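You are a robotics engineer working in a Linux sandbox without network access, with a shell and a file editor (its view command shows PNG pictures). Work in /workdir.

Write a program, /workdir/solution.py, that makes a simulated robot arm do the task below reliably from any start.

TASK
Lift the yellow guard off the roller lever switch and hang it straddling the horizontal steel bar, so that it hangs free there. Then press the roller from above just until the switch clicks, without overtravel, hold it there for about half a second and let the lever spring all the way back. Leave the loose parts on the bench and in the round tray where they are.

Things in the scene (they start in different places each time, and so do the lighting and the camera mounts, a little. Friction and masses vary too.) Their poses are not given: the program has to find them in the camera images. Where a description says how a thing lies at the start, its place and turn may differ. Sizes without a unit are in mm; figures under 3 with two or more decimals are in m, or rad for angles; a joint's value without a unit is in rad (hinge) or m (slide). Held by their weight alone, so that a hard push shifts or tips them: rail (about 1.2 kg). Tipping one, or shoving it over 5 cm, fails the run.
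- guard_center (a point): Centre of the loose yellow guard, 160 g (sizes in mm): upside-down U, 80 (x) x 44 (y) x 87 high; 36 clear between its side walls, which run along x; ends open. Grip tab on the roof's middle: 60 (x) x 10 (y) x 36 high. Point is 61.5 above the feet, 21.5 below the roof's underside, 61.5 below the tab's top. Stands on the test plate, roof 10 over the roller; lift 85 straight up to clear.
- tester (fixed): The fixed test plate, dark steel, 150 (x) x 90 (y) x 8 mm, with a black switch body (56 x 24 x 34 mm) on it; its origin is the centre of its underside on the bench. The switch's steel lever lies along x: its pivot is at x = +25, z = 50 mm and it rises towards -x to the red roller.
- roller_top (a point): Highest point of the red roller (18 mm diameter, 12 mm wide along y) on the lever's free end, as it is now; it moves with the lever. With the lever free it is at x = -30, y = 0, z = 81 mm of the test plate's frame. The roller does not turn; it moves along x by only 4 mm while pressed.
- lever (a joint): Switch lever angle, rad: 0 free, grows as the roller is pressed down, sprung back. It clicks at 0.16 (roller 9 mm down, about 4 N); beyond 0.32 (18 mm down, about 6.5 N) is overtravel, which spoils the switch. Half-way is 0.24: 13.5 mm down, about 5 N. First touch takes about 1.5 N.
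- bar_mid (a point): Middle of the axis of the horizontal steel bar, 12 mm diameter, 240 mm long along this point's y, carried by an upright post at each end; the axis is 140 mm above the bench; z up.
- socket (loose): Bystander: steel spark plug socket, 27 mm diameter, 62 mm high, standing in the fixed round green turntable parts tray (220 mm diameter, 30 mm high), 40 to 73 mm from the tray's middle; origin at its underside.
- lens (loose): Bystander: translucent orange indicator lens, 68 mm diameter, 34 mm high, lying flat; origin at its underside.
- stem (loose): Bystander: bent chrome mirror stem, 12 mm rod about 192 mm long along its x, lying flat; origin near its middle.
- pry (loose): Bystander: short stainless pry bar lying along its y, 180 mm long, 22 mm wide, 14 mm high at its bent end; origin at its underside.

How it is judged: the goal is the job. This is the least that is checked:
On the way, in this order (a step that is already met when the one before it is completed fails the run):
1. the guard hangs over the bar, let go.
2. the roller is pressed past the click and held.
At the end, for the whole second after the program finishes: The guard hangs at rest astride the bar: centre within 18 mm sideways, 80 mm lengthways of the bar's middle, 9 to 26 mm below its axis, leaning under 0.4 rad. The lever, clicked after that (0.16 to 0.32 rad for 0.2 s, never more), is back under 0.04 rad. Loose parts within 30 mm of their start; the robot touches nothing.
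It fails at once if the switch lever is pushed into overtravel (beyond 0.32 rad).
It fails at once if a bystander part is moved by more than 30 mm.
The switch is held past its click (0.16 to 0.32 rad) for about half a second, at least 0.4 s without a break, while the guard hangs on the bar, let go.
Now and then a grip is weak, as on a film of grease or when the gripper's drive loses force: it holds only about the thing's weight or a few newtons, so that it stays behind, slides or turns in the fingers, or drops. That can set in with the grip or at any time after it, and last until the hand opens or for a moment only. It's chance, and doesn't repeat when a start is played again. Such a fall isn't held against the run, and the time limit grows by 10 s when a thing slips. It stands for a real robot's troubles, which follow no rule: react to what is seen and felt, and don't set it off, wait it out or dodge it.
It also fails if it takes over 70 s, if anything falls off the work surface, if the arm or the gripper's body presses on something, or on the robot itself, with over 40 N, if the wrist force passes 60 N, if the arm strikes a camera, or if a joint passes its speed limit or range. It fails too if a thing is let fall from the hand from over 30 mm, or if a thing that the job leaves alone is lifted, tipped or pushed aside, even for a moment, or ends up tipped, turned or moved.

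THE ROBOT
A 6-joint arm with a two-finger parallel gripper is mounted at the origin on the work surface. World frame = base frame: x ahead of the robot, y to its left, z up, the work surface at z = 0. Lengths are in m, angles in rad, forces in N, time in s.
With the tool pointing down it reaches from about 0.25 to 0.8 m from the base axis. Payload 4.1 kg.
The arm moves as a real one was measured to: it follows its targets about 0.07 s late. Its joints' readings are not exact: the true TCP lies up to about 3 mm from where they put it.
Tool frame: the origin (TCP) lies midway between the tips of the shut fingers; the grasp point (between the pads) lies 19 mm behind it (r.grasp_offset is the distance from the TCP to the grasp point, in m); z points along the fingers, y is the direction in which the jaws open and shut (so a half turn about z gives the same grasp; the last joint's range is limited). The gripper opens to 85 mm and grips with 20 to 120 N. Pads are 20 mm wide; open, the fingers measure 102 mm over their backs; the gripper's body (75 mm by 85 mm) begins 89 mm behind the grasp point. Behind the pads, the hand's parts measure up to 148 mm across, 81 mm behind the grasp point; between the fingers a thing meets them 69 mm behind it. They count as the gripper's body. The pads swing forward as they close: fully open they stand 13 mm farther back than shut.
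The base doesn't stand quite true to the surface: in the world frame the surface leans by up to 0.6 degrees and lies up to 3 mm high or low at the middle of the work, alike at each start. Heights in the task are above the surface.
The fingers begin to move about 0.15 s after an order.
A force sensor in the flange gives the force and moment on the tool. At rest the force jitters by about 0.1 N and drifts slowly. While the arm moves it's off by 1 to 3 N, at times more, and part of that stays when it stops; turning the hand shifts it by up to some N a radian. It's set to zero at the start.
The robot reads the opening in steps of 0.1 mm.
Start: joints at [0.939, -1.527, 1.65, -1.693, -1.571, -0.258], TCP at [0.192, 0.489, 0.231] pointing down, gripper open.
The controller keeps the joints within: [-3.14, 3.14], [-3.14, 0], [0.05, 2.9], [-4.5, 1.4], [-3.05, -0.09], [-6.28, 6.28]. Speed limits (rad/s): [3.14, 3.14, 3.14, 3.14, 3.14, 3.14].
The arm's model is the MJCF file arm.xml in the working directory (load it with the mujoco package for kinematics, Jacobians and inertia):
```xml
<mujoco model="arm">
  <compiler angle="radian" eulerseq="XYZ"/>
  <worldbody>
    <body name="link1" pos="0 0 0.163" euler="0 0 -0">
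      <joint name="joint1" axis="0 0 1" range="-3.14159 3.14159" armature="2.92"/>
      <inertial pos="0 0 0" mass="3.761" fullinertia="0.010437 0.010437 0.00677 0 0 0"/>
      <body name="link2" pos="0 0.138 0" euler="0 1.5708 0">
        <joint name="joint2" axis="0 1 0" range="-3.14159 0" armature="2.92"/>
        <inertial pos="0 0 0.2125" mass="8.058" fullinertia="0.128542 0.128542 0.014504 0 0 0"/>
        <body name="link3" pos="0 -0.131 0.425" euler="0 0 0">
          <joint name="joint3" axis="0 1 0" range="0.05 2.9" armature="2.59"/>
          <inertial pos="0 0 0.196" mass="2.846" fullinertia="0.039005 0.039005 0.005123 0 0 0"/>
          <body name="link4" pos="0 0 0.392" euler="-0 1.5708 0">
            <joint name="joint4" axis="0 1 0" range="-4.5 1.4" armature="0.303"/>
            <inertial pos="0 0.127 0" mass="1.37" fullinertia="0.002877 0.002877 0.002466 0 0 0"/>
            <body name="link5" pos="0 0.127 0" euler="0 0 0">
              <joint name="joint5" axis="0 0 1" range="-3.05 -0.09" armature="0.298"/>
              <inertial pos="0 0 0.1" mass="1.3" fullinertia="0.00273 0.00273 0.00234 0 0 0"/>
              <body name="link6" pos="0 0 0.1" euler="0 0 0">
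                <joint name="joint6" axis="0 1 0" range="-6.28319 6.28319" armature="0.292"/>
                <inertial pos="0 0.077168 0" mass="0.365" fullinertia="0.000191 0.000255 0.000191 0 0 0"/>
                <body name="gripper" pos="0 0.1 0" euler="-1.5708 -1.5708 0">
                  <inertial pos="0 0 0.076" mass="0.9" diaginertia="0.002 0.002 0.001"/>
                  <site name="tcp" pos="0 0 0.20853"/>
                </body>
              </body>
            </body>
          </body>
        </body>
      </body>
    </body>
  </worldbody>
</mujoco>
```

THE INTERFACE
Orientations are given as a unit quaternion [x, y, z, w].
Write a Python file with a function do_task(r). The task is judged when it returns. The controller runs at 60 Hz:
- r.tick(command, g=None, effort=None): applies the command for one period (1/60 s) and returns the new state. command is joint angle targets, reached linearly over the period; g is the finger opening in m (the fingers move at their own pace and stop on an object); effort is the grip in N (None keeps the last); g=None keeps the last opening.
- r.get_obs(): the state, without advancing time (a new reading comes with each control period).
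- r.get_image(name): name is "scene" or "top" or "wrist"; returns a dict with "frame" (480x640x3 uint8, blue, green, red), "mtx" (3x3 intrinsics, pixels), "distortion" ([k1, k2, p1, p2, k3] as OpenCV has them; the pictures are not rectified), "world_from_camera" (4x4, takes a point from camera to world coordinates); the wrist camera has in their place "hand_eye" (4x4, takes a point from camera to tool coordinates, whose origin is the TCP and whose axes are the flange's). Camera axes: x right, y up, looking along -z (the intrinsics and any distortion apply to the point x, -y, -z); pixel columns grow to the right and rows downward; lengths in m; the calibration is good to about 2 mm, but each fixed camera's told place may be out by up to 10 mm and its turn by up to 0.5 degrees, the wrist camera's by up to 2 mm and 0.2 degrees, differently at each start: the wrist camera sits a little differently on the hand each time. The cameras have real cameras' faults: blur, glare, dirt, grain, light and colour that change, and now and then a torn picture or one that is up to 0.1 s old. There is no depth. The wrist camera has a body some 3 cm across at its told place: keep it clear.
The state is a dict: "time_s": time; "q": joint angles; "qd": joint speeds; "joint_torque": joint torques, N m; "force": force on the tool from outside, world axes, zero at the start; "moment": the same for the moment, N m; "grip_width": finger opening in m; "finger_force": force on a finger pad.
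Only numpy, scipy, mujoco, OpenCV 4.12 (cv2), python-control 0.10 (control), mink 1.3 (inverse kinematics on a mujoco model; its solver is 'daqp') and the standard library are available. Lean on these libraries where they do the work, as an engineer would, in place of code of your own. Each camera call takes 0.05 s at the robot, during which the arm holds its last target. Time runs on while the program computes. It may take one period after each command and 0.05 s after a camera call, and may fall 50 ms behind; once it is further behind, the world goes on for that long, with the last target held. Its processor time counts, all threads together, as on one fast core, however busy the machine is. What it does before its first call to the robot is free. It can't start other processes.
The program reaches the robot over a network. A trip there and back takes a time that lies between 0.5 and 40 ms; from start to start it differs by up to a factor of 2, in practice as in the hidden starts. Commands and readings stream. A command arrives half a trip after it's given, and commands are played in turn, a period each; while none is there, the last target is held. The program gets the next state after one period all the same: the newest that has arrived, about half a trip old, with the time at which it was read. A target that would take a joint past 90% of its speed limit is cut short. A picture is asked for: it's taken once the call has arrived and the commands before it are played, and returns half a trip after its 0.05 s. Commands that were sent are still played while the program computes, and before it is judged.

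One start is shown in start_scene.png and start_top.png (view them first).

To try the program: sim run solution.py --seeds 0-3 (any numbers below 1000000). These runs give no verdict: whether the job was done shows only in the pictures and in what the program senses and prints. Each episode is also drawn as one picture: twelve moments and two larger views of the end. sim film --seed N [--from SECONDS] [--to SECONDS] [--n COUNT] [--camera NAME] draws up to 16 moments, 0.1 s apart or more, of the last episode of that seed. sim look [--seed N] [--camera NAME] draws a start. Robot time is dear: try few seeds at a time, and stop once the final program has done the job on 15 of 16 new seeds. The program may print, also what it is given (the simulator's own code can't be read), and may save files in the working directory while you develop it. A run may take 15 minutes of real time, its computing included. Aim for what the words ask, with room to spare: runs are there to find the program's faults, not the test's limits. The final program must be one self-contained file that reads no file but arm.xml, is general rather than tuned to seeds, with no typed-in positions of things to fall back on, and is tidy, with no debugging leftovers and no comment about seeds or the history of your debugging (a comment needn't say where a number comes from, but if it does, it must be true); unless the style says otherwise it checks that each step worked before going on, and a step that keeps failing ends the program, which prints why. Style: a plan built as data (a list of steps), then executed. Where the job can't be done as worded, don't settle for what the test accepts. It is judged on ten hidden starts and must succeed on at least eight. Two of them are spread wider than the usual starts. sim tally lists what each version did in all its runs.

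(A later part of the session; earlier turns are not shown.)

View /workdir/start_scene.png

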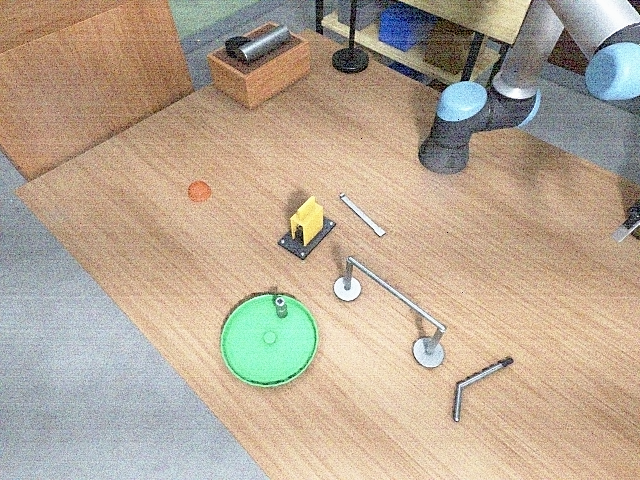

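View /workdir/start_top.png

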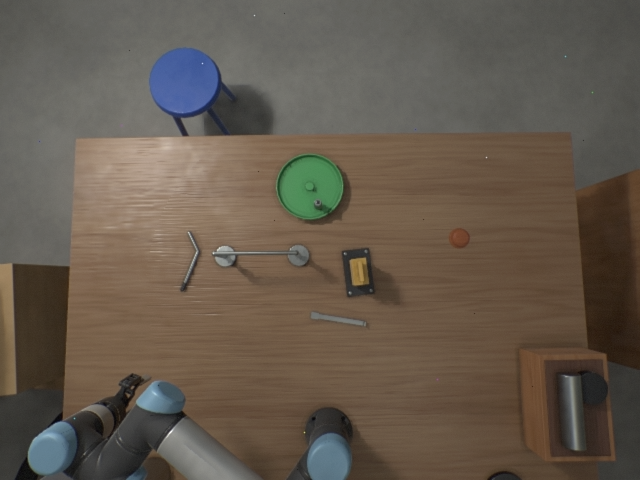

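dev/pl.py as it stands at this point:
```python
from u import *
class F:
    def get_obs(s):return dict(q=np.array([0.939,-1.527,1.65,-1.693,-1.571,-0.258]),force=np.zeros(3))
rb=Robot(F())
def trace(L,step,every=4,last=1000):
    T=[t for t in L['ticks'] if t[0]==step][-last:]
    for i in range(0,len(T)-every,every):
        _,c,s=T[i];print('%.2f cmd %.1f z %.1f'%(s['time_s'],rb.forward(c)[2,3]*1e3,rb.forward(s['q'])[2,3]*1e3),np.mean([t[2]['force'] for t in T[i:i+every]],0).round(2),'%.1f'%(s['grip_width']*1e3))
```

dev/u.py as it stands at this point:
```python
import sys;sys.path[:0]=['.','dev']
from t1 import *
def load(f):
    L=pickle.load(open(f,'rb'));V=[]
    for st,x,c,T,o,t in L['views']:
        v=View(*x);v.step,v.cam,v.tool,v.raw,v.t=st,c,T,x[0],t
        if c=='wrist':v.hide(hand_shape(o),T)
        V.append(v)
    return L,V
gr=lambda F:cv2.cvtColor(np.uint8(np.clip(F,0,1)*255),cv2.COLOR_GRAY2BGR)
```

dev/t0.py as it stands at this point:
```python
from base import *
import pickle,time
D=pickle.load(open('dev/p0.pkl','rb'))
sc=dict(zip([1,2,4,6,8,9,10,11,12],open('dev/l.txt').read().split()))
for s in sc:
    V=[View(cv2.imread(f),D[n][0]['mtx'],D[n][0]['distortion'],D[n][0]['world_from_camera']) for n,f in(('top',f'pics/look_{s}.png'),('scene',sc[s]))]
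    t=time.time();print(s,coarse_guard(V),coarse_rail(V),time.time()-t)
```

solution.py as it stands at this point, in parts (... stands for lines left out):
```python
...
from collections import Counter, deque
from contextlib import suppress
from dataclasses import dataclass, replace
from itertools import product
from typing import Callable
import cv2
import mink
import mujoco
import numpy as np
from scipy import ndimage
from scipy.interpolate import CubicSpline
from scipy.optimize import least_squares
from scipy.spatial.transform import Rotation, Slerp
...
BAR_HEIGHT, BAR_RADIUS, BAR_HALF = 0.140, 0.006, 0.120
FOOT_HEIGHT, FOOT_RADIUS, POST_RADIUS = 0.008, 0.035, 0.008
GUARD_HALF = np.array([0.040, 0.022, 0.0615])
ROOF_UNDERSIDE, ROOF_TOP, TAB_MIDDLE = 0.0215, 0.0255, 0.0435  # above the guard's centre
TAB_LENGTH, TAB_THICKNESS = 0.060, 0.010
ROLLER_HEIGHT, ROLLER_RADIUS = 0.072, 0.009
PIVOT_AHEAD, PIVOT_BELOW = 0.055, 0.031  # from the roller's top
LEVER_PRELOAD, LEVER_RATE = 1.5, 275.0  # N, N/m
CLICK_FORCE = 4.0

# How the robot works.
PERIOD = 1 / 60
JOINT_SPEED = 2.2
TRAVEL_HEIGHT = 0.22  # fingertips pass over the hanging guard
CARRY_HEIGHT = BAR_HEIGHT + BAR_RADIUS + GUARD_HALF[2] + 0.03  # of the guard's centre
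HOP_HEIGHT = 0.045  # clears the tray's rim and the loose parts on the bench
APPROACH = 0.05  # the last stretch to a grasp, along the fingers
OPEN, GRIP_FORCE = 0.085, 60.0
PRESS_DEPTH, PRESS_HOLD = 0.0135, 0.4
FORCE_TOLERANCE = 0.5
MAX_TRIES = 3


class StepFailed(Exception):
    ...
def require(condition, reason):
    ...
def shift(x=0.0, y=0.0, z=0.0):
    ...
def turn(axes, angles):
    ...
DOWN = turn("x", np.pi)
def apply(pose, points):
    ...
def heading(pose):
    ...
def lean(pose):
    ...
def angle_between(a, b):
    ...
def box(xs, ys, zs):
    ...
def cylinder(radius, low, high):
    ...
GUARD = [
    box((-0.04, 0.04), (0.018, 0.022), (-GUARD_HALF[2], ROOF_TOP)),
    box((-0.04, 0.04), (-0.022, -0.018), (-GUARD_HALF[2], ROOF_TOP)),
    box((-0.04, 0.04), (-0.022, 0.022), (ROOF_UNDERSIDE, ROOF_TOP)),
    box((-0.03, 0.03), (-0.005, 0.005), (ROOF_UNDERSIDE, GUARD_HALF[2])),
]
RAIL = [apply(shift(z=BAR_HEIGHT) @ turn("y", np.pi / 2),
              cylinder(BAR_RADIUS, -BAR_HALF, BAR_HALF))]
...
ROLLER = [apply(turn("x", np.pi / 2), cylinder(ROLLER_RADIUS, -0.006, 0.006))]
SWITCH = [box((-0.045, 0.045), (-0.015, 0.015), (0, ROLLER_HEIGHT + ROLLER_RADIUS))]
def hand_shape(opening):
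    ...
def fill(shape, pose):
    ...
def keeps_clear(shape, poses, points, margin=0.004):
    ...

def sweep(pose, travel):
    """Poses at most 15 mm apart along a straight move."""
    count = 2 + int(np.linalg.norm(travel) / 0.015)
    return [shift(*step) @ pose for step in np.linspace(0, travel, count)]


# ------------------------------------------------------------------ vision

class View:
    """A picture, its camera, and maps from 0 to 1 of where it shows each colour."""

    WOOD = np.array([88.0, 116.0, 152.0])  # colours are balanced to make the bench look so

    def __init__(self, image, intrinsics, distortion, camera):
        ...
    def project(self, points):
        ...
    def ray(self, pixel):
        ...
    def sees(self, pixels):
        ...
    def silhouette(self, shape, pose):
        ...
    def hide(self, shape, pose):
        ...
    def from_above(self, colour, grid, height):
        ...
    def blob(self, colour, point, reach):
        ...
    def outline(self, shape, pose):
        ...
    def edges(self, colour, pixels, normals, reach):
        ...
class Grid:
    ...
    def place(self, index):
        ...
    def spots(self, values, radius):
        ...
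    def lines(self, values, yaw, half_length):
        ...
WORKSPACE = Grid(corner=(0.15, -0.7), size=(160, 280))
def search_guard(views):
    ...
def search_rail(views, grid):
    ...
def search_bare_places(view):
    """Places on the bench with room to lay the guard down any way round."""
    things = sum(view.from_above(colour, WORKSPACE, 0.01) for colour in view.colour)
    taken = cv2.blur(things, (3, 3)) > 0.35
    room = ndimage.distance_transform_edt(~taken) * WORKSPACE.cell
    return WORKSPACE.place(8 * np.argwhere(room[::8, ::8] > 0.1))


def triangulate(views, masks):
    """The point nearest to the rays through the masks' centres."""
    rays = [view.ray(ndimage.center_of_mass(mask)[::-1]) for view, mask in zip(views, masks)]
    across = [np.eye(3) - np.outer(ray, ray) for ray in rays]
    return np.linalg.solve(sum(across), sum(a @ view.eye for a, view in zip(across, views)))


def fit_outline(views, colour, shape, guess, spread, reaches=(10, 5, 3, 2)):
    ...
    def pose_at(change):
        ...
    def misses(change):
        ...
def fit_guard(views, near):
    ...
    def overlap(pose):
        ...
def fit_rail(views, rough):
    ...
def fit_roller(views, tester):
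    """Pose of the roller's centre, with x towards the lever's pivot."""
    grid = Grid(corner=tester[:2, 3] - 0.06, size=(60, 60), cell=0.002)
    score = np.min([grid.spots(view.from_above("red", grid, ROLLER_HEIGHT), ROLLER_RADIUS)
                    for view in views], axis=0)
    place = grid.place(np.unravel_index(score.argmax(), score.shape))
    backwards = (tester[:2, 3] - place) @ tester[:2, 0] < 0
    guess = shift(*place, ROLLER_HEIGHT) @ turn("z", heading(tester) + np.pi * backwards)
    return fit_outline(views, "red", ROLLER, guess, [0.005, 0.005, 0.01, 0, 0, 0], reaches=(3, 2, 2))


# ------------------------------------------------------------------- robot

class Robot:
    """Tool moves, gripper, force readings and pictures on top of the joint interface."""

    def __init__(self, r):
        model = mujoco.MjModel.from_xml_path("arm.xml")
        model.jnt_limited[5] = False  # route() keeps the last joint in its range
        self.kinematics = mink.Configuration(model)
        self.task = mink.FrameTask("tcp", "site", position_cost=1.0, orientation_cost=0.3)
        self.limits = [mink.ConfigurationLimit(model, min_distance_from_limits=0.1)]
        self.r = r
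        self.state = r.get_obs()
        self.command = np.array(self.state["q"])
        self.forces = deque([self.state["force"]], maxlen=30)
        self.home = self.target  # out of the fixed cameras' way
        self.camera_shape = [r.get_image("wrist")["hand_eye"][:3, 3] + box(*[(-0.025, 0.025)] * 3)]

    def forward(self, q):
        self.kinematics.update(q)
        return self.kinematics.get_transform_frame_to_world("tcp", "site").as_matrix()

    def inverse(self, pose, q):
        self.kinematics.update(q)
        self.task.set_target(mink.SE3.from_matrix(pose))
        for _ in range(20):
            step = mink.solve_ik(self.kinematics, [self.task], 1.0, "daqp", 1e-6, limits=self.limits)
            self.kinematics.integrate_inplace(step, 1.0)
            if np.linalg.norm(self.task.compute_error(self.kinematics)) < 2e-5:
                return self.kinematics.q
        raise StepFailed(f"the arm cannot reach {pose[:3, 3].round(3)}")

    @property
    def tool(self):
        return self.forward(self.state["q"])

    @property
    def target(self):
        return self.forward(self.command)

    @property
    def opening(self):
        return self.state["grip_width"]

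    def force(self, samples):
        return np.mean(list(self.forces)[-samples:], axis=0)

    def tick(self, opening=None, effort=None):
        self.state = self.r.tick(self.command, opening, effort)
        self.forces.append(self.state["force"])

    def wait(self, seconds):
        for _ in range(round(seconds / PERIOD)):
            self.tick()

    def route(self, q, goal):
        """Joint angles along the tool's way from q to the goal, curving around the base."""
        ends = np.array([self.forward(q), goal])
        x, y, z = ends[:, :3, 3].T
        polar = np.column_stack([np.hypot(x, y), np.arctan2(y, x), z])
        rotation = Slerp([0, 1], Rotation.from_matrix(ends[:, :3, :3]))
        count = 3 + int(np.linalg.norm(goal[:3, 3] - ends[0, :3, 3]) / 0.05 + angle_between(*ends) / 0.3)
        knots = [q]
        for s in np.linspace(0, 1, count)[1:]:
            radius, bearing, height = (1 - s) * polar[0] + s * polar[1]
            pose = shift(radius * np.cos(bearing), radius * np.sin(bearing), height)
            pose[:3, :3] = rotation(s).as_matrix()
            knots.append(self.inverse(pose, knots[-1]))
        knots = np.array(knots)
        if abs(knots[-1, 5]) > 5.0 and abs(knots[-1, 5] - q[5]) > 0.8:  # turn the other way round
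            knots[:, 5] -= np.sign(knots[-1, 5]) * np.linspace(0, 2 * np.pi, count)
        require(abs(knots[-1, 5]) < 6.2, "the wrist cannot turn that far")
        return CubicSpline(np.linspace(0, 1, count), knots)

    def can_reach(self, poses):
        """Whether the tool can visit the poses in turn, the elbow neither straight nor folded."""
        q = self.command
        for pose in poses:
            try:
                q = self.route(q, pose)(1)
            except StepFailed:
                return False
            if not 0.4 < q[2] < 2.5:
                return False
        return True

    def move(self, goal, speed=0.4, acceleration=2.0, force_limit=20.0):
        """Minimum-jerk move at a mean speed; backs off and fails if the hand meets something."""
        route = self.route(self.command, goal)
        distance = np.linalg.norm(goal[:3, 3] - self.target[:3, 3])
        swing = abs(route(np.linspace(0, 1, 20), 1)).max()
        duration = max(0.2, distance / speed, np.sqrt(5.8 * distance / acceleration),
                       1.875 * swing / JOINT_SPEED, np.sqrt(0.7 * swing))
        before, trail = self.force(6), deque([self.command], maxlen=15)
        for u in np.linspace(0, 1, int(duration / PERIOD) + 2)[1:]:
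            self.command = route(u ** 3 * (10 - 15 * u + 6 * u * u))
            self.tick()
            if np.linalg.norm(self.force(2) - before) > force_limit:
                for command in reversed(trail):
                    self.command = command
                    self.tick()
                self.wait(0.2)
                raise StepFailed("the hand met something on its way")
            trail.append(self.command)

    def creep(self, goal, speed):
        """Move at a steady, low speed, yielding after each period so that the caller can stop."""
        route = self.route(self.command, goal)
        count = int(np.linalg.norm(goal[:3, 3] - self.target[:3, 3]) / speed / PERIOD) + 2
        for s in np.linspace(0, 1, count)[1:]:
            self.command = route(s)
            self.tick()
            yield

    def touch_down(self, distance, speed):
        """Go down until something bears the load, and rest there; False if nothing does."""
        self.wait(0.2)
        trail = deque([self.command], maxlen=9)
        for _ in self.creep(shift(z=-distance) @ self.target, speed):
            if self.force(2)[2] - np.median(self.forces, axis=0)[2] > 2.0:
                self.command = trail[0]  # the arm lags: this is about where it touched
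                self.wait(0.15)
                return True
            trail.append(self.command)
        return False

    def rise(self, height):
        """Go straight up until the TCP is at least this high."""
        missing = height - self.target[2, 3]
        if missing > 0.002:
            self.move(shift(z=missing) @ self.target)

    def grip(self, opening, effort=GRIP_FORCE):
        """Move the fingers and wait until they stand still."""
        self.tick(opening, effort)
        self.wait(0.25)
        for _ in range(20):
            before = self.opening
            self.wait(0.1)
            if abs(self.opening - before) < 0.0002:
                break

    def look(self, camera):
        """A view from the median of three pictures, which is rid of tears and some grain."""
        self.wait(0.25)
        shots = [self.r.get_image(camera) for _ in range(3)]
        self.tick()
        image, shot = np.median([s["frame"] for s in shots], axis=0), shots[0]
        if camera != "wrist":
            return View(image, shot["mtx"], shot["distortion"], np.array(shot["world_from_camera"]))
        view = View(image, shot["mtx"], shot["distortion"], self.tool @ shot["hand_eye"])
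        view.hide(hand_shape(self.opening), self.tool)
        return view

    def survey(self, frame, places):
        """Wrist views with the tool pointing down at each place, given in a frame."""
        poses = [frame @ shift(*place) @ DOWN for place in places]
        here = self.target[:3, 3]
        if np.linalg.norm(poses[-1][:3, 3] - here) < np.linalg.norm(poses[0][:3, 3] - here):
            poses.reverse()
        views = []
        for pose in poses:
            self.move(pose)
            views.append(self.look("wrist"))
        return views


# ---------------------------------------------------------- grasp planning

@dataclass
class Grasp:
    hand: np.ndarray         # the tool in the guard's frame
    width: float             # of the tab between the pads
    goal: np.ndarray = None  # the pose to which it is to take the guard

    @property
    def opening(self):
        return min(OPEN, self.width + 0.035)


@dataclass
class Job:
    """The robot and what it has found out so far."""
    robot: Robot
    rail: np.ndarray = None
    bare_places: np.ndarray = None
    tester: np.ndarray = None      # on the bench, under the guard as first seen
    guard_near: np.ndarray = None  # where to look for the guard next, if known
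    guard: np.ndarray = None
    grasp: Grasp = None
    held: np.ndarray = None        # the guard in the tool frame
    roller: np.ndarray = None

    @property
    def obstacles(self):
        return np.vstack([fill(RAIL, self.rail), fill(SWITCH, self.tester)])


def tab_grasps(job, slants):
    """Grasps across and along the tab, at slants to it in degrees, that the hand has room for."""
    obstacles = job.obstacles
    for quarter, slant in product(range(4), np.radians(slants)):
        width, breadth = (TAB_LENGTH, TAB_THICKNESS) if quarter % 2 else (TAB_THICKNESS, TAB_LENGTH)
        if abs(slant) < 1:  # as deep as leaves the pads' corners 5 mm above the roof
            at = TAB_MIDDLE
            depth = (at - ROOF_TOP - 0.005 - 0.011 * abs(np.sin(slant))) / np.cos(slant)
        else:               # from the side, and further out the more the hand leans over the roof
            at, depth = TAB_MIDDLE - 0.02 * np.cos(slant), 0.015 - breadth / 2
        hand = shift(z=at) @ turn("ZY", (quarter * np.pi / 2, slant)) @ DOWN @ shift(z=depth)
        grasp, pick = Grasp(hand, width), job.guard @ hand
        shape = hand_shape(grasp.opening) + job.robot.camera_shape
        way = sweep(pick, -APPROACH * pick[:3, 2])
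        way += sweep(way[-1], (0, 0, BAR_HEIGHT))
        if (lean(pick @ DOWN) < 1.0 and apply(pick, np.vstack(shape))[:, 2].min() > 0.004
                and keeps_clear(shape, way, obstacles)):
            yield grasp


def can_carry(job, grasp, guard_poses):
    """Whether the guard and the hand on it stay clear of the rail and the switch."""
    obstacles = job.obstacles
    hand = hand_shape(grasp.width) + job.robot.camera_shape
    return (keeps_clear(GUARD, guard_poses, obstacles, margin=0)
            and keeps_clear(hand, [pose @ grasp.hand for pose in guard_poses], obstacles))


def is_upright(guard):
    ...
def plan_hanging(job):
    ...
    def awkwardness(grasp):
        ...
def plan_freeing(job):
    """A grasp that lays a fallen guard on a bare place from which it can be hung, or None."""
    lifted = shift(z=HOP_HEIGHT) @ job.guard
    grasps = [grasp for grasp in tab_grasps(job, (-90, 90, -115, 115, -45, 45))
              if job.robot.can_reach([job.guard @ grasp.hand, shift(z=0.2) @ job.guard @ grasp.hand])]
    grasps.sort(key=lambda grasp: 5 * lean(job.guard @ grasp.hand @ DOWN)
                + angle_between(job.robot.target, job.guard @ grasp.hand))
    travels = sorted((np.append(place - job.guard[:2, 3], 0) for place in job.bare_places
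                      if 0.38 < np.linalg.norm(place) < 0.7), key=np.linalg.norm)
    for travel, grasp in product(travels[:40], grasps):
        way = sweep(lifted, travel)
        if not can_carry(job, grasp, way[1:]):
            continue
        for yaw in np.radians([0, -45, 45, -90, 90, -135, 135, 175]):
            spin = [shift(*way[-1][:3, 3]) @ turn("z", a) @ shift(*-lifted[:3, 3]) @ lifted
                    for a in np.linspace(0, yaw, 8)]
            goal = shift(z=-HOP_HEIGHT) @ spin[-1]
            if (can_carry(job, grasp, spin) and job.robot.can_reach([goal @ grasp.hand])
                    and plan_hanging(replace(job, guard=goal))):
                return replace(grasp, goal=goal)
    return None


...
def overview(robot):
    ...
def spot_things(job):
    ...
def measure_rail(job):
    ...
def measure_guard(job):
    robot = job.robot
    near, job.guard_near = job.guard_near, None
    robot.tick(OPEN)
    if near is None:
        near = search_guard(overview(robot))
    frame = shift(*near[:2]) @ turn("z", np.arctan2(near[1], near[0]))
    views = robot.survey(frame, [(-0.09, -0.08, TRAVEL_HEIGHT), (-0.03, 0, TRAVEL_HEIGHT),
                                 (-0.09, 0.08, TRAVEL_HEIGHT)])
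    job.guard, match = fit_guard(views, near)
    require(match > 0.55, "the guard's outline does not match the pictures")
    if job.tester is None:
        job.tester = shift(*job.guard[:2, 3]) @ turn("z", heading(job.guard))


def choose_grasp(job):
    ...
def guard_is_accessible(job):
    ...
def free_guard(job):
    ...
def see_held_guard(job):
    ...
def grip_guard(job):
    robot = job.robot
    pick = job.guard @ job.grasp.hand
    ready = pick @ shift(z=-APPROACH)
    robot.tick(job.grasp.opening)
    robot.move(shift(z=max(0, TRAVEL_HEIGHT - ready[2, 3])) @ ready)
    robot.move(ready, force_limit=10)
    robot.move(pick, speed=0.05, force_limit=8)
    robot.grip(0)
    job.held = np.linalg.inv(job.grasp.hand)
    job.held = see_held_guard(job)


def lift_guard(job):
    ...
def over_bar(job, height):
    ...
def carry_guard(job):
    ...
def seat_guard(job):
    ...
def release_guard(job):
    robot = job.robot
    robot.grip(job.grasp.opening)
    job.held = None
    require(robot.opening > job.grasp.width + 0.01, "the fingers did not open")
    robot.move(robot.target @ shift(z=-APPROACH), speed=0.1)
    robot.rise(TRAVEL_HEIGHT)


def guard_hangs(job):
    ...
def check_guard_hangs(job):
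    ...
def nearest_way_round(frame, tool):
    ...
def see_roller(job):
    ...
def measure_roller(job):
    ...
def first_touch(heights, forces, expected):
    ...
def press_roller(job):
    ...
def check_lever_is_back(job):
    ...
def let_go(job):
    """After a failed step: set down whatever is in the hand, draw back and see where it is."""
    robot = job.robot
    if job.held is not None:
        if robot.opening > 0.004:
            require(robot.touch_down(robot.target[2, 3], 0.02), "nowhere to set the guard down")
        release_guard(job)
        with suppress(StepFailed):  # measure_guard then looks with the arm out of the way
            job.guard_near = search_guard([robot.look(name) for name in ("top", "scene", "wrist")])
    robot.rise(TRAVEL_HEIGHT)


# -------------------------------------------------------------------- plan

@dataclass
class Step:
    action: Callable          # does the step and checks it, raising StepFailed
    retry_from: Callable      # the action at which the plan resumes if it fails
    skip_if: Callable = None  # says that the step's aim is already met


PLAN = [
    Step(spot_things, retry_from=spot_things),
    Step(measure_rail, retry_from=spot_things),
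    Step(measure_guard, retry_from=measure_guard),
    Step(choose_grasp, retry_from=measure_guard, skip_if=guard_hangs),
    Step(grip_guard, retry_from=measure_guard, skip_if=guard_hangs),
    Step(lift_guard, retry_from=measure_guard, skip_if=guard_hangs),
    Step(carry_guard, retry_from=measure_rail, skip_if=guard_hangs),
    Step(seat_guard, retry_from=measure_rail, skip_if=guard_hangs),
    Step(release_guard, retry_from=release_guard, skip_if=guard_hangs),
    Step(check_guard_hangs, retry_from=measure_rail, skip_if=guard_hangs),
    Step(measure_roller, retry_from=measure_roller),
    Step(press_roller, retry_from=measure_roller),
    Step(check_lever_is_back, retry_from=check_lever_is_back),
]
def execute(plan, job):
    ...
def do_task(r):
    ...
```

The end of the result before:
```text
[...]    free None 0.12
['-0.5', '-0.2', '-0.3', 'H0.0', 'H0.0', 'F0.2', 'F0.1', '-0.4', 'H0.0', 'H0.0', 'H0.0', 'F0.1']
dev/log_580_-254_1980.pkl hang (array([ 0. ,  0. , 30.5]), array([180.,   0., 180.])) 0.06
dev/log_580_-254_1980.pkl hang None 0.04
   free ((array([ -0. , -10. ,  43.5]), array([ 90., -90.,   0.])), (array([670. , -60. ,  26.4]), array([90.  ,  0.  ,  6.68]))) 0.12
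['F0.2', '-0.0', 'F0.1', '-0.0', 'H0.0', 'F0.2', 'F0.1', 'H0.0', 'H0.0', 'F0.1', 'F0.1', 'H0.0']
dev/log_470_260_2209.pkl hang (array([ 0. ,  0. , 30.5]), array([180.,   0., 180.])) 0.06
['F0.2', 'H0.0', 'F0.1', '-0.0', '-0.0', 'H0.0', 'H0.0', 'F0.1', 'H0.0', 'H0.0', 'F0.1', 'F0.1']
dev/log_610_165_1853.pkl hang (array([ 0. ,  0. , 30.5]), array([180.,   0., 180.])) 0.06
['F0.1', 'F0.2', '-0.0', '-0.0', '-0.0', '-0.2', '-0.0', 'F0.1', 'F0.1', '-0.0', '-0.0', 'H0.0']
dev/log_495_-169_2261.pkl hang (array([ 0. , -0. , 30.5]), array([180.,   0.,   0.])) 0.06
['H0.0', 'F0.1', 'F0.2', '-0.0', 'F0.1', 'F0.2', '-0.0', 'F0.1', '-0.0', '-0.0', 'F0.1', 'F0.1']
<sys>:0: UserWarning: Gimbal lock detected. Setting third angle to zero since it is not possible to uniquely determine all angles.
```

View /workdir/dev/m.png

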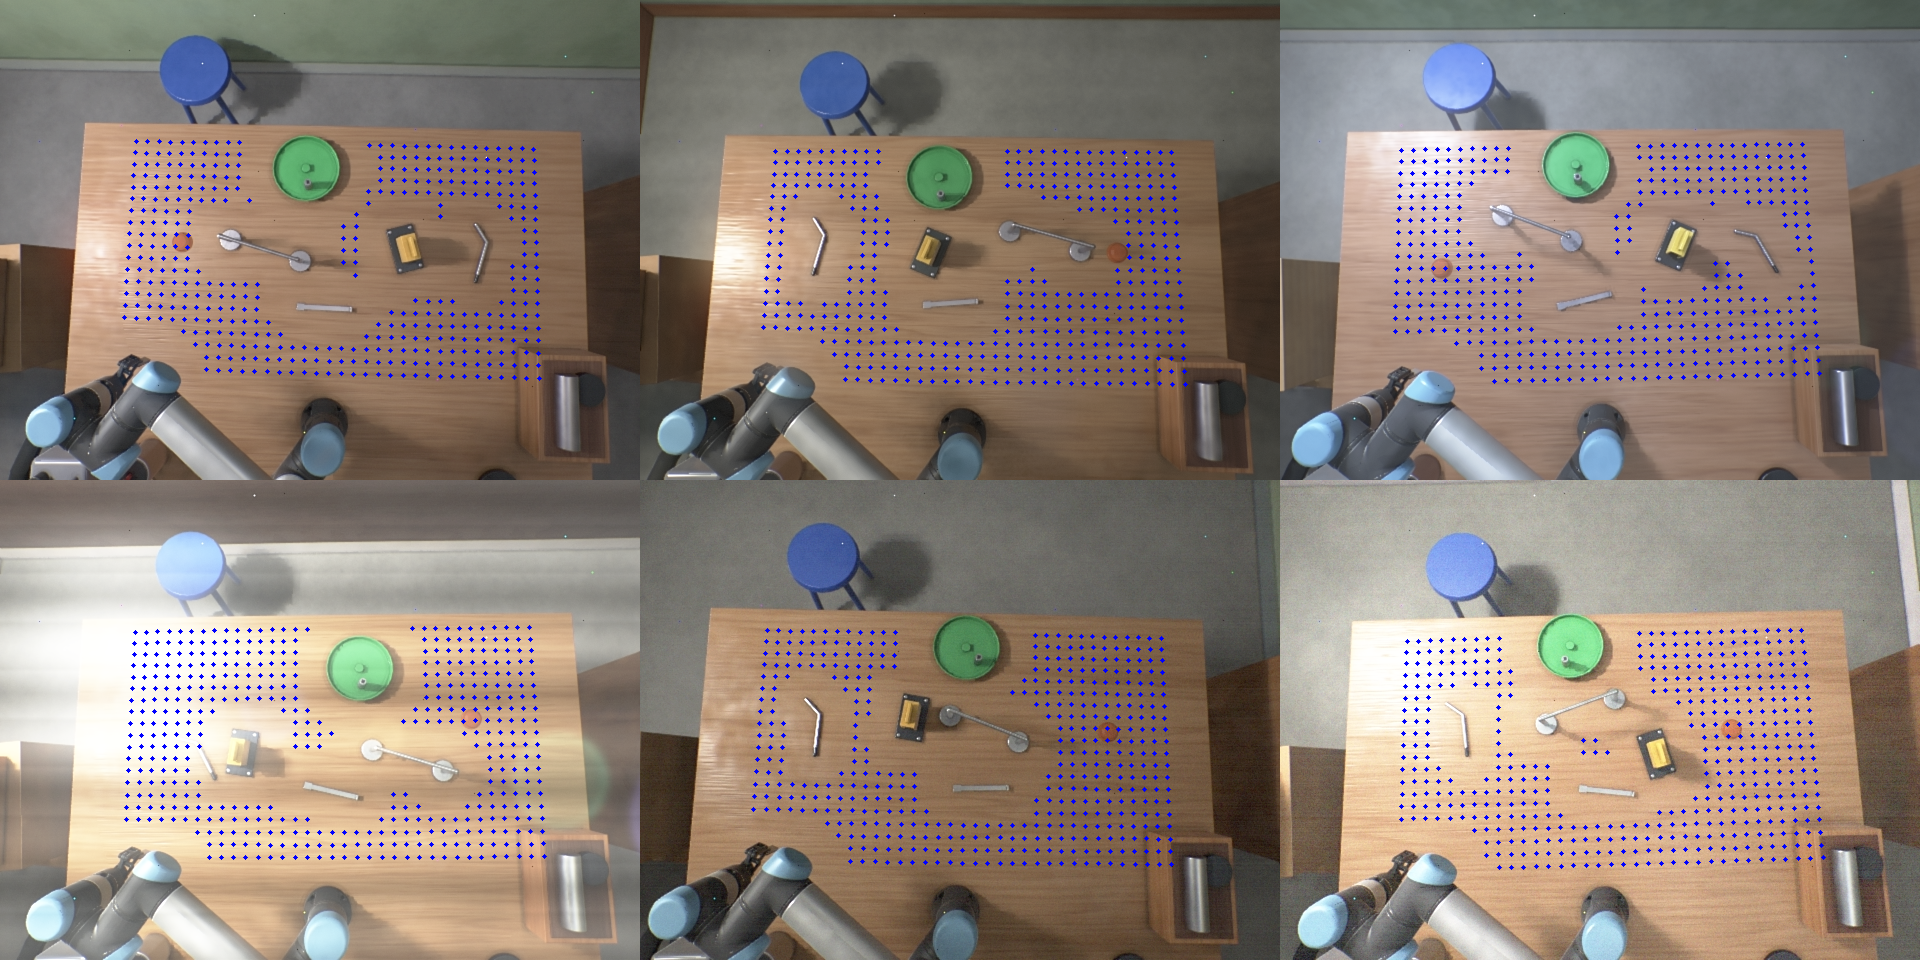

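```bash
cd /workdir; python - <<'E'
from dev.ed import *
rep('''                "red":''','''                "orange": 8 * ((r - g) / (r + 20) - 0.25),
                "red":''')
rep('''    goal: np.ndarray = None  #''','''    approach: float          # length of the last stretch to it, along the fingers
    goal: np.ndarray = None  #''')
rep("APPROACH = 0.05  # the last stretch to a grasp, along the fingers\n","")
between("        grasp, pick = Grasp(hand","def can_carry",'''        pick = job.guard @ hand
        for approach in (0.05, 0.1, 0.16):
            grasp = Grasp(hand, width, approach)
            shape = hand_shape(grasp.opening) + job.robot.camera_shape
            way = sweep(pick, -approach * pick[:3, 2])
            way += sweep(way[-1], (0, 0, BAR_HEIGHT))
            if (lean(pick @ DOWN) < 1.0 and apply(pick, np.vstack(shape))[:, 2].min() > 0.002
                    and keeps_clear(shape, way, obstacles)):
                yield grasp
                break


''')
rep("pick @ shift(z=-APPROACH)","pick @ shift(z=-job.grasp.approach)")
rep("robot.target @ shift(z=-APPROACH)","robot.target @ shift(z=-0.05)")
rep("(-90, 90, -115, 115, -45, 45)","(-115, -90, -65, -45, 45, 65, 90, 115)")
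rep("TAB_MIDDLE - 0.02 * np.cos(slant), 0.015","TAB_MIDDLE + 0.02 * abs(np.cos(slant)), 0.015")
rep("and further out the more the hand leans over the roof","and further from the roof the more the hand leans")
rep('''    Step(choose_grasp,''','''    Step(free_guard, retry_from=measure_guard, skip_if=guard_is_accessible),
    Step(choose_grasp,''')
save()
E
python dev/t2.py 2>/dev/null
```

View /workdir/dev/m.png

```text
dev/log_560_-254_2726.pkl hang (array([ 0. , -0. , 30.5]), array([180.,   0.,   0.])) 0.07
dev/log_560_-254_2726.pkl hang None 0.02
   free ((array([-0. ,  5.2, 38.3]), array([180.,  45., -90.])), (array([430. , 260. ,  26.6]), array([-90.  ,   0.  ,  38.01]))) 0.09
['F0.1', '-0.0', 'H0.0', 'F0.2', 'H0.1', 'F0.2', '-0.0', '-0.0', 'F0.2', 'H0.0', 'H0.0', 'F0.2']
dev/log_565_115_2142.pkl hang (array([ 0. ,  0. , 30.5]), array([180.,   0., 180.])) 0.07
dev/log_565_115_2142.pkl hang None 0.01
   free None 0.13
['-0.5', '-0.3', '-0.3', 'H0.0', 'H0.0', 'F0.2', 'F0.2', '-0.5', 'H0.0', 'H0.0', 'H0.0', 'F0.1']
dev/log_580_-254_1980.pkl hang (array([ 0. ,  0. , 30.5]), array([180.,   0., 180.])) 0.06
dev/log_580_-254_1980.pkl hang None 0.04
   free ((array([ -0. , -10. ,  43.5]), array([ 90., -90.,   0.])), (array([670. , -60. ,  26.4]), array([90.  ,  0.  ,  6.68]))) 0.15
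['F0.3', '-0.0', 'F0.1', '-0.0', 'H0.0', 'F0.2', 'F0.2', 'H0.0', 'H0.0', 'F0.1', 'F0.1', 'H0.0']
dev/log_470_260_2209.pkl hang (array([ 0. ,  0. , 30.5]), array([180.,   0., 180.])) 0.06
['F0.2', 'H0.0', 'F0.2', '-0.0', '-0.0', 'H0.0', 'H0.0', 'F0.1', 'H0.0', 'H0.0', 'F0.1', 'F0.2']
dev/log_610_165_1853.pkl hang (array([ 0. ,  0. , 30.5]), array([180.,   0., 180.])) 0.06
['F0.1', 'F0.3', '-0.0', 'F0.1', '-0.2', '-0.2', '-0.0', 'F0.1', 'F0.1', '-0.2', '-0.0', 'H0.0']
dev/log_495_-169_2261.pkl hang (array([ 0. , -0. , 30.5]), array([180.,   0.,   0.])) 0.06
['H0.0', 'F0.1', 'F0.2', '-0.0', 'F0.1', 'F0.2', '-0.1', 'F0.1', '-0.2', '-0.0', 'F0.1', 'F0.2']
```

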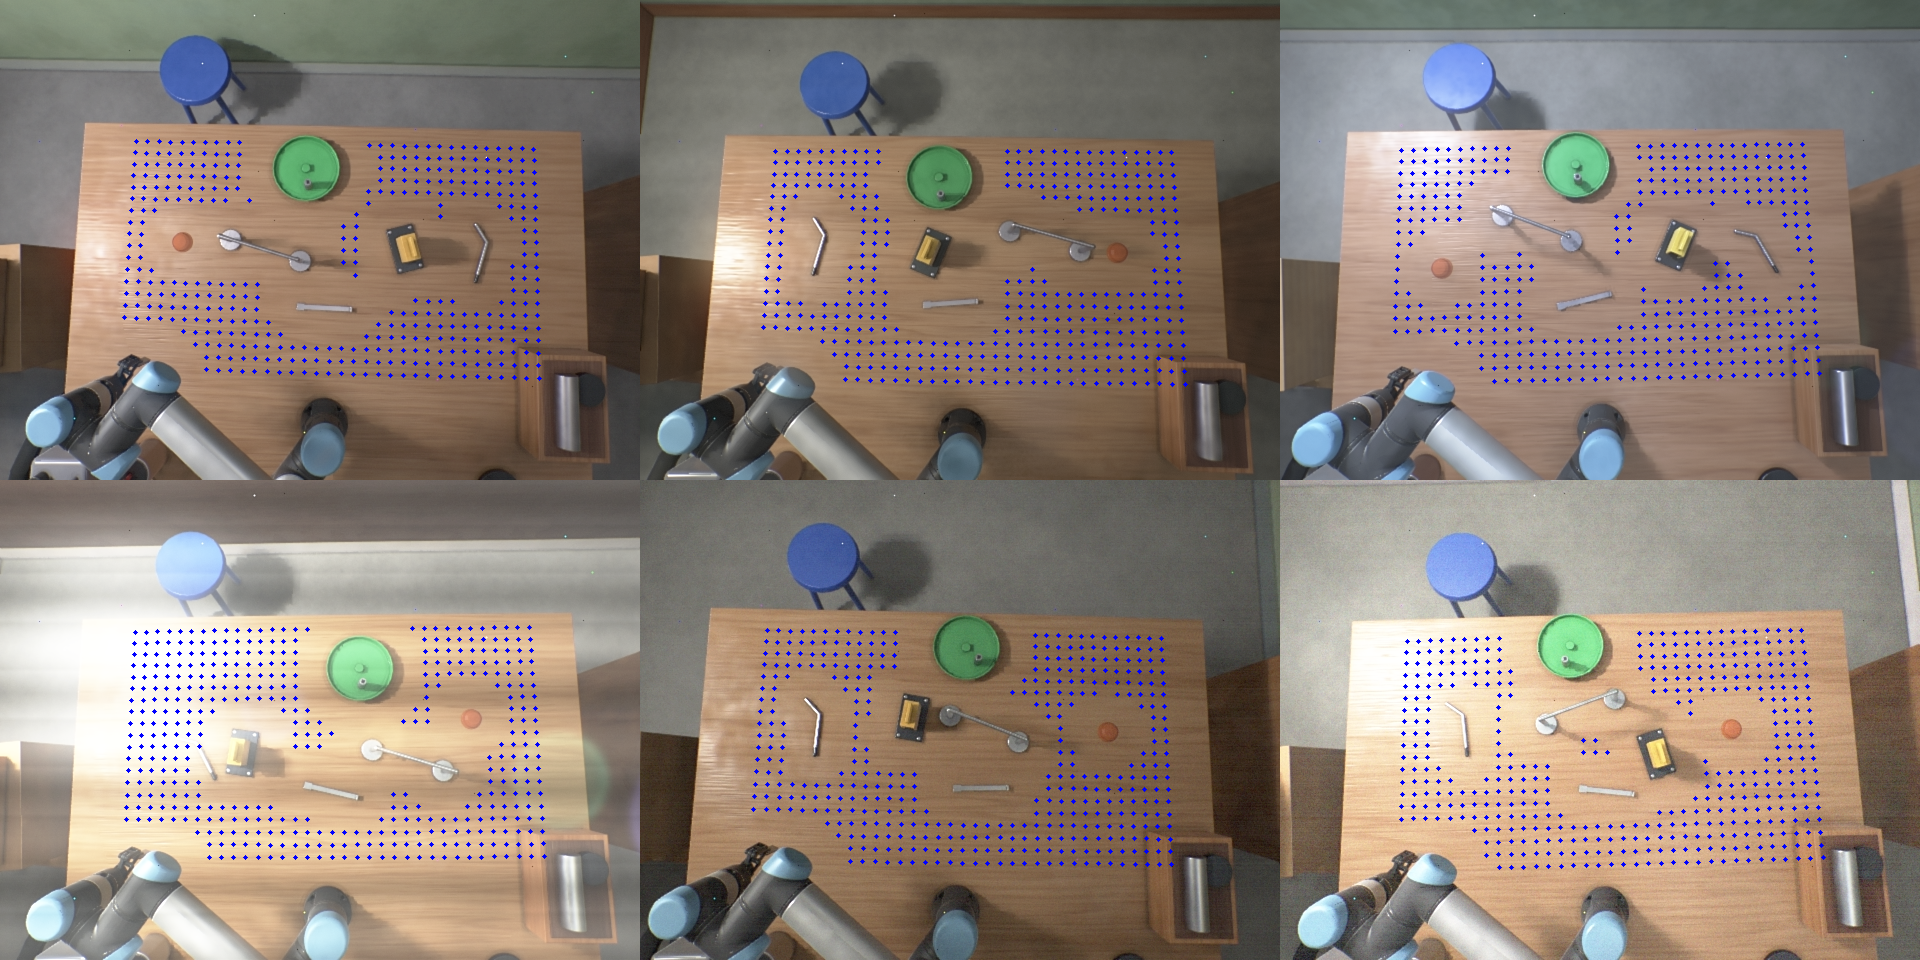

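```bash
cd /workdir; python - <<'E'
from dev.ed import *
between('def sweep','# ------------------------------------------------------------------ vision','''def arc(start, end, count):
    """Points on the way that the arm takes between two places, curving around its base."""
    polar = [(np.hypot(x, y), np.arctan2(y, x), z) for x, y, z in (start, end)]
    radius, bearing, height = np.linspace(*polar, count).T
    return np.column_stack([radius * np.cos(bearing), radius * np.sin(bearing), height])


def sweep(pose, travel):
    """Poses about 15 mm apart along a move without turning."""
    start, count = pose[:3, 3], 2 + int(np.linalg.norm(travel) / 0.015)
    return [shift(*point - start) @ pose for point in arc(start, start + travel, count)]


''')
between('''        """Joint angles along''','''            pose[:3, :3] = rotation(s)''','''        """Joint angles along the tool's way from q to the goal, as a spline over 0 to 1."""
        start = self.forward(q)
        rotation = Slerp([0, 1], Rotation.from_matrix([start[:3, :3], goal[:3, :3]]))
        distance = np.linalg.norm(goal[:3, 3] - start[:3, 3])
        count = 3 + int(distance / 0.05 + angle_between(start, goal) / 0.3)
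        knots = [q]
        for s, point in zip(np.linspace(0, 1, count)[1:], arc(start[:3, 3], goal[:3, 3], count)[1:]):
            pose = shift(*point)
''')
rep("travels[:40]","travels[:100]")
rep("robot.move(pick, speed=0.05, force_limit=8)","robot.move(pick, speed=job.grasp.approach / 1.0, force_limit=8)")
rep("speed=job.grasp.approach / 1.0,","acceleration=0.3,")
save()
E
(cat solution.py dev/hook.py dev/drop.py; echo "_STEP,_AT='carry_guard',30") > dev/run_drop.py; sim run dev/run_drop.py --seeds 3; sim run dev/run_drop.py --seeds 5
```

```text
seed 3: ran (39.8 s, 2.78 s of it while the program computed)
  peaks (forces smoothed over 0.04 s; joint_speed as a share of its limit): {'wrist_N': 3.19, 'joint_speed': 0.69}
  printed:
      1.3 s  spot_things done
          fit [544.1 204.4   0.8] [ 0.  -0.  74.2] m 0.75
      4.8 s  measure_rail done
          fit [ 558.8 -253.1   66.7] [ 0.   0.  15.4] m 0.88
      8.7 s  measure_guard done
      8.7 s  choose_grasp done
          held [-1.  -0.3 31.8] [-180.    0.    0.] m 0.83 w 7.0 ff 62
     12.3 s  grip_guard done
          held [-1.  -0.  31.8] [-180.    0.    0.] m 0.81 w 7.0 ff 61
          held [-0.9  0.  30.4] [-180.    0.    0.] m 0.86 w 7.0 ff 61
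     14.7 s  lift_guard done
     16.2 s  carry_guard failed: the tab is not between the fingers
          fit [544.  204.6   0.8] [ 0.  -0.1 74.2] m 0.76
     21.2 s  measure_rail done
          fit [574.6 149.2  24.7] [-90.    0.   34.2] m 0.88
     25.0 s  measure_guard done
     25.0 s  free_guard failed: the hand cannot get at the fallen guard
          fit [574.6 149.4  24.6] [-90.   -0.   34.1] m 0.88
     31.5 s  measure_guard done
     31.5 s  free_guard failed: the hand cannot get at the fallen guard
          fit [574.6 149.3  24.7] [-90.    0.   34.1] m 0.89
     38.0 s  measure_guard done
     38.0 s  free_guard failed: the hand cannot get at the fallen guard
    giving up: free_guard failed 3 times: the hand cannot get at the fallen guard
    dev/log_560_-254_1739.pkl
seed 3 drawn, picture: /workdir/pics/film_14_3.png
1 run
seed 5: stopped at 27.97 s: the force at the wrist passed 60 N (27.97 s, 2.13 s of it while the program computed)
  peaks (forces smoothed over 0.04 s; joint_speed as a share of its limit): {'wrist_N': 61.68, 'joint_speed': 0.68}
  printed:
      1.3 s  spot_things done
          fit [637.7 203.8  -2. ] [-0.  -0.  69.4] m 0.70
      4.8 s  measure_rail done
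          fit [ 578.6 -253.1   67. ] [  0.    0.  155.9] m 0.96
      8.6 s  measure_guard done
      8.6 s  choose_grasp done
          held [ 0.4 -0.1 29.6] [180.   0. 180.] m 0.90 w 6.9 ff 61
     12.1 s  grip_guard done
          held [ 0.9  0.1 28. ] [180.   0. 180.] m 0.85 w 6.9 ff 61
          held [ 0.4 -0.  29.2] [180.   0. 180.] m 0.93 w 6.9 ff 61
     14.5 s  lift_guard done
     16.0 s  carry_guard failed: the tab is not between the fingers
          fit [637.7 203.6  -1.9] [-0.  -0.  69.5] m 0.71
     21.0 s  measure_rail done
          fit [722.6 -24.7  27.1] [90.   0.  53.5] m 0.70
     24.7 s  measure_guard done
    dev/log_580_-254_1308.pkl
seed 5 drawn, picture: /workdir/pics/film_15_5.png
1 run
```

```bash
cd /workdir; sim film --seed 5 --from 26.8 --to 28 --n 8 --camera wrist; cp $(ls -t pics/*|head -1) dev/f.png; sed -i 's/^rb=Robot/F.get_image=lambda s,n:dict(hand_eye=np.eye(4))\nrb=Robot/' dev/pl.py; python -c "
import sys;sys.path.insert(0,'dev')
from pl import *
L,V=load('dev/log_580_-254_1308.pkl');S=dict(L['steps'])
trace(L,'free_guard',3,60);print(P(S['free_guard']['grasp']['hand']))
for T,m in L['fits'][-6:]:print(P(T),m)
cv2.imwrite('dev/m.png',np.hstack([draw(v,GUARD,S['measure_guard']['guard'],4,70,70) for v in V[-3:]]))"
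```

View /workdir/dev/f.png

```text
picture: /workdir/pics/part_1_5.png
26.96 cmd 54.9 z 60.9 [ 6.2  -4.14  0.65] 85.0
27.01 cmd 50.6 z 57.7 [ 6.34 -4.05  0.23] 85.0
27.06 cmd 46.1 z 53.9 [ 6.59 -4.43  0.5 ] 85.0
27.11 cmd 41.3 z 49.5 [ 6.37 -4.12  0.73] 85.0
27.16 cmd 36.6 z 44.8 [ 5.93 -4.15  0.75] 85.0
27.21 cmd 32.1 z 40.0 [ 5.79 -3.62  0.72] 85.0
27.26 cmd 28.0 z 35.3 [ 5.93 -3.95  0.24] 85.0
27.31 cmd 24.5 z 31.0 [ 6.13 -3.55  0.11] 85.0
27.36 cmd 21.6 z 27.0 [ 5.91 -3.58 -0.4 ] 85.0
27.41 cmd 19.5 z 23.6 [ 6.1  -4.03 -0.23] 85.0
27.46 cmd 18.1 z 21.0 [ 6.39 -4.01 -0.1 ] 85.0
27.51 cmd 17.4 z 19.0 [ 5.96 -3.99  0.17] 85.0
27.56 cmd 17.1 z 17.8 [ 6.09 -4.14  0.09] 85.0
27.61 cmd 17.1 z 17.2 [ 4.59 -3.7   3.16] 85.0
27.66 cmd 17.1 z 17.2 [ 4.21 -3.84  2.28] 85.0
27.71 cmd 17.1 z 17.2 [ 4.35 -3.83  1.81] 85.0
27.76 cmd 17.1 z 17.2 [ 4.51  1.63 12.18] 85.0
27.81 cmd 17.1 z 18.2 [ 8.38 17.41 28.47] 80.5
27.86 cmd 17.1 z 20.2 [16.18 30.11 37.01] 73.1
(array([ -0. , -10. ,  43.5]), array([ 90., -90.,   0.]))
(array([718.1, -24.4,  83.5]), array([ 10.56,  -3.52, 158.34])) 0.3224489795918367
(array([720.8, -21.9,  30.2]), array([-63.81,  -2.58,  53.57])) 0.6108949416342413
(array([722.1, -24.9,  26.4]), array([90.  ,  0.  , 53.38])) 0.6942446043165468
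(array([731.5, -16.9,  73. ]), array([-101.47,  -72.55,  -97.22])) 0.2993421052631579
(array([711.3, -25.9,  77.4]), array([110.79,  76.82, -84.71])) 0.3181818181818182
(array([722.6, -24.7,  27.1]), array([90.  ,  0.  , 53.51])) 0.6967509025270758
<sys>:0: UserWarning: Gimbal lock detected. Setting third angle to zero since it is not possible to uniquely determine all angles.
```

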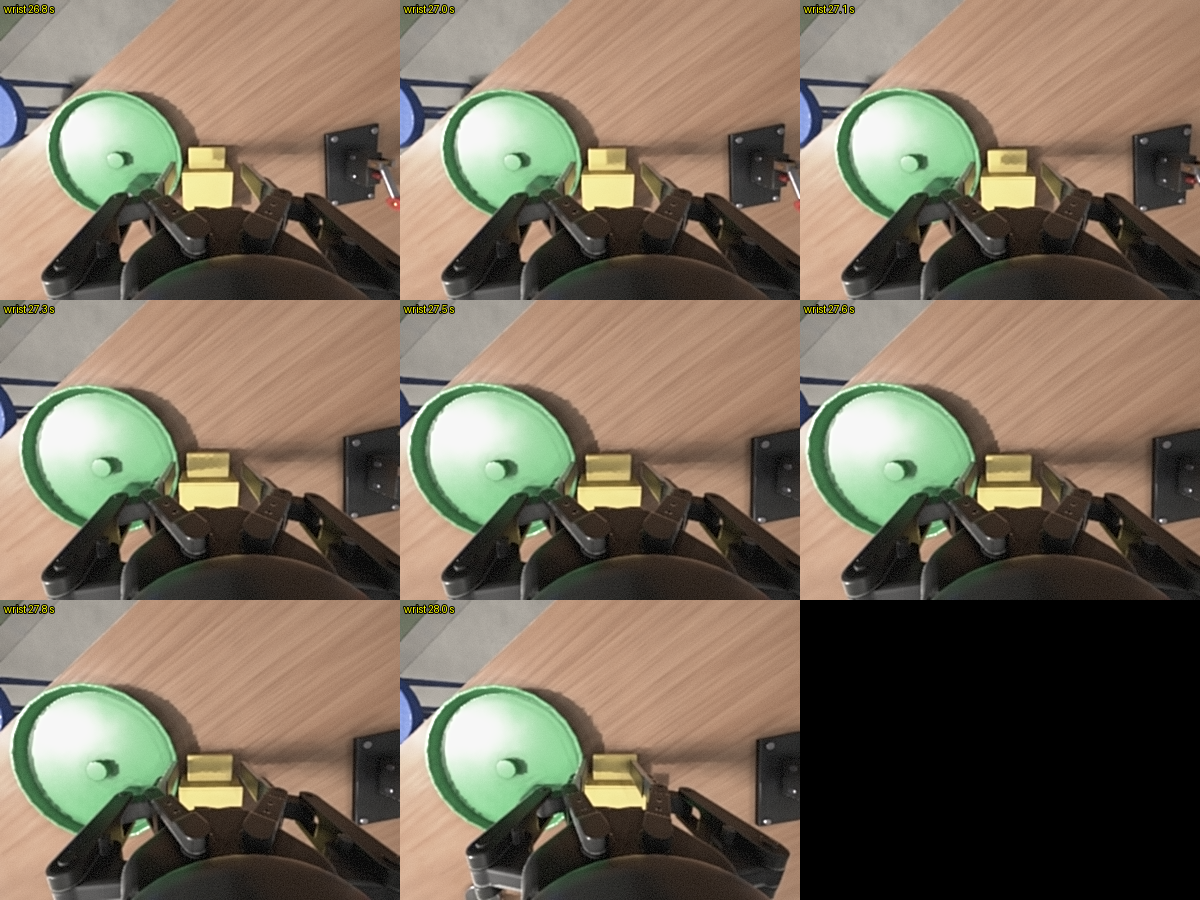

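```bash
cd /workdir; python - <<'E'
from dev.ed import *
rep('''def triangulate''','''def search_clutter(views, near):
    """Points in the low things around a place: the tray, the lens and the steel parts."""
    grid = Grid(corner=near[:2] - 0.25, size=(125, 125), cell=0.004)
    points = []
    for colour, top in (("green", 0.03), ("orange", 0.03), ("steel", 0.01)):
        shown = np.min([view.from_above(colour, grid, top) for view in views], axis=0)
        places = grid.place(np.argwhere(shown > 0.4))
        points += [np.insert(places, 2, z, axis=1) for z in np.arange(top, 0, -0.016)]
    return np.vstack(points)


def triangulate''')
rep("return min(OPEN, self.width + 0.035)","return max(0.045, self.width + 0.014)")
rep('''    guard: np.ndarray = None
''','''    guard: np.ndarray = None
    clutter: np.ndarray = None     # around the guard
''')
rep("fill(SWITCH, self.tester)])","fill(SWITCH, self.tester), self.clutter])")
rep('''    if job.tester is None:''','''    job.clutter = search_clutter(views, near)
    if job.tester is None:''')
rep("HOP_HEIGHT = 0.045  # clears the tray's rim and the loose parts on the bench","HOP_HEIGHT = 0.025  # for moving a fallen guard: over flat parts, under the bar")
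rep("        if not can_carry(job, grasp, way[1:]):","        if not can_carry(job, grasp, way[2:]):  # at first it may touch what it fell against")
rep('''    @property
    def obstacles(self):
        return np.vstack([fill(RAIL, self.rail), fill(SWITCH, self.tester), self.clutter])

''','')
rep("    clutter: np.ndarray = None     # around the guard","    obstacles: np.ndarray = None   # points in the things around the guard")
rep("    job.clutter = search_clutter(views, near)\n","")
rep('''heading(job.guard))
''','''heading(job.guard))
    job.obstacles = np.vstack([fill(RAIL, job.rail), fill(SWITCH, job.tester),
                               search_clutter(views, near)])
''')
import dev.ed as e
e.s=e.s.replace("    obstacles = job.obstacles\n","").replace(", obstacles",", job.obstacles")
rep("stay clear of the rail and the switch","stay clear of the obstacles")
save()
E
cat > dev/t3.py <<'E'
import sys;sys.path.insert(0,'dev')
from u import *
HE=pickle.load(open('dev/p0.pkl','rb'))['wrist'][0]
class F:
    def __init__(s,q):s.q=q
    def get_obs(s):return dict(q=s.q,force=np.zeros(3))
    def get_image(s,n):return HE
for f in sys.argv[1:]:
    L,V=load(f);S=[s for n,s in L['steps'] if n=='measure_guard'][:2]
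    q=[t[1] for t in L['ticks'] if t[0]=='grip_guard'][0]
    W=[v for v in V if v.step=='measure_guard' and v.cam=='wrist']
    for i,s in enumerate(S):
        c=search_clutter(W[3*i:3*i+3],s['guard'][:3,3])
        j=Job(Robot(F(q)),rail=s['rail'],tester=s['tester'],guard=s['guard'],bare_places=search_bare_places(V[0]),obstacles=np.vstack([fill(RAIL,s['rail']),fill(SWITCH,s['tester']),c]))
        t=time.time();g=plan_hanging(j);print(f,len(c),'hang',g and P(g.hand),round(time.time()-t,2))
        if not g:
            print('   rel',P(np.linalg.inv(j.rail)@j.guard),[(P(g.hand)[1],g.approach) for g in tab_grasps(j,(-115,-90,-65,-45,45,65,90,115))])
            t=time.time();g=plan_freeing(j);print('   free',g and (P(g.hand),P(g.goal)),round(time.time()-t,2))
E
python dev/t3.py dev/log_560* dev/log_580* dev/log_565* 2>&1 | grep -v Gimbal
```

```text
dev/log_560_-254_1739.pkl 363 hang (array([ 0. , -0. , 30.5]), array([180.,   0.,   0.])) 0.06
dev/log_560_-254_1739.pkl 2710 hang None 0.01
   rel (array([-45. , -44.5,  24. ]), array([-90.04,   0.04, -40.04])) []
   free None 0.02
dev/log_560_-254_2726.pkl 362 hang (array([ 0. , -0. , 30.5]), array([180.,   0.,   0.])) 0.07
dev/log_560_-254_2726.pkl 2248 hang None 0.02
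   rel (array([-43.8, -23.8,  26.4]), array([-90.03,   0.03, -36.23])) [(array([180., -45.,  90.]), 0.1), (array([180.,  45., -90.]), 0.1)]
   free ((array([-0. ,  5.2, 38.3]), array([180.,  45., -90.])), (array([430. , 220. ,  26.6]), array([-90.  ,   0.  ,  38.01]))) 0.09
dev/log_580_-254_1308.pkl 323 hang (array([ 0. ,  0. , 30.5]), array([180.,   0., 180.])) 0.06
dev/log_580_-254_1308.pkl 4598 hang None 0.01
   rel (array([-184. , -159.6,   29.1]), array([ 90.01,   0.03, -15.96])) []
   free None 0.02
dev/log_580_-254_1980.pkl 322 hang (array([ 0. ,  0. , 30.5]), array([180.,   0., 180.])) 0.06
dev/log_580_-254_1980.pkl 4574 hang None 0.05
   rel (array([-197. , -160.5,   28.2]), array([ 90.01,   0.03, -17.8 ])) [(array([180.,  45.,  90.]), 0.05), (array([180.,  65.,  90.]), 0.05), (array([90., 90.,  0.]), 0.05), (array([  0.,  65., -90.]), 0.05), (array([ -0., -65.,  90.]), 0.05), (array([ 90., -90.,   0.]), 0.05), (array([-180.,  -65.,  -90.]), 0.05), (array([180., -45., -90.]), 0.05)]
   free ((array([ -0. , -10. ,  43.5]), array([ 90., -90.,   0.])), (array([670. , -60. ,  26.4]), array([90.  ,  0.  ,  6.68]))) 0.18
dev/log_565_115_2142.pkl 1844 hang (array([ 0. ,  0. , 30.5]), array([180.,   0., 180.])) 0.08
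dev/log_565_115_2142.pkl 3189 hang None 0.01
   rel (array([168.6,  51.4,  24. ]), array([ 89.96,   0.  , -48.65])) [(array([  0.,  65., -90.]), 0.05), (array([ -0., -65.,  90.]), 0.05)]
   free None 0.17
```

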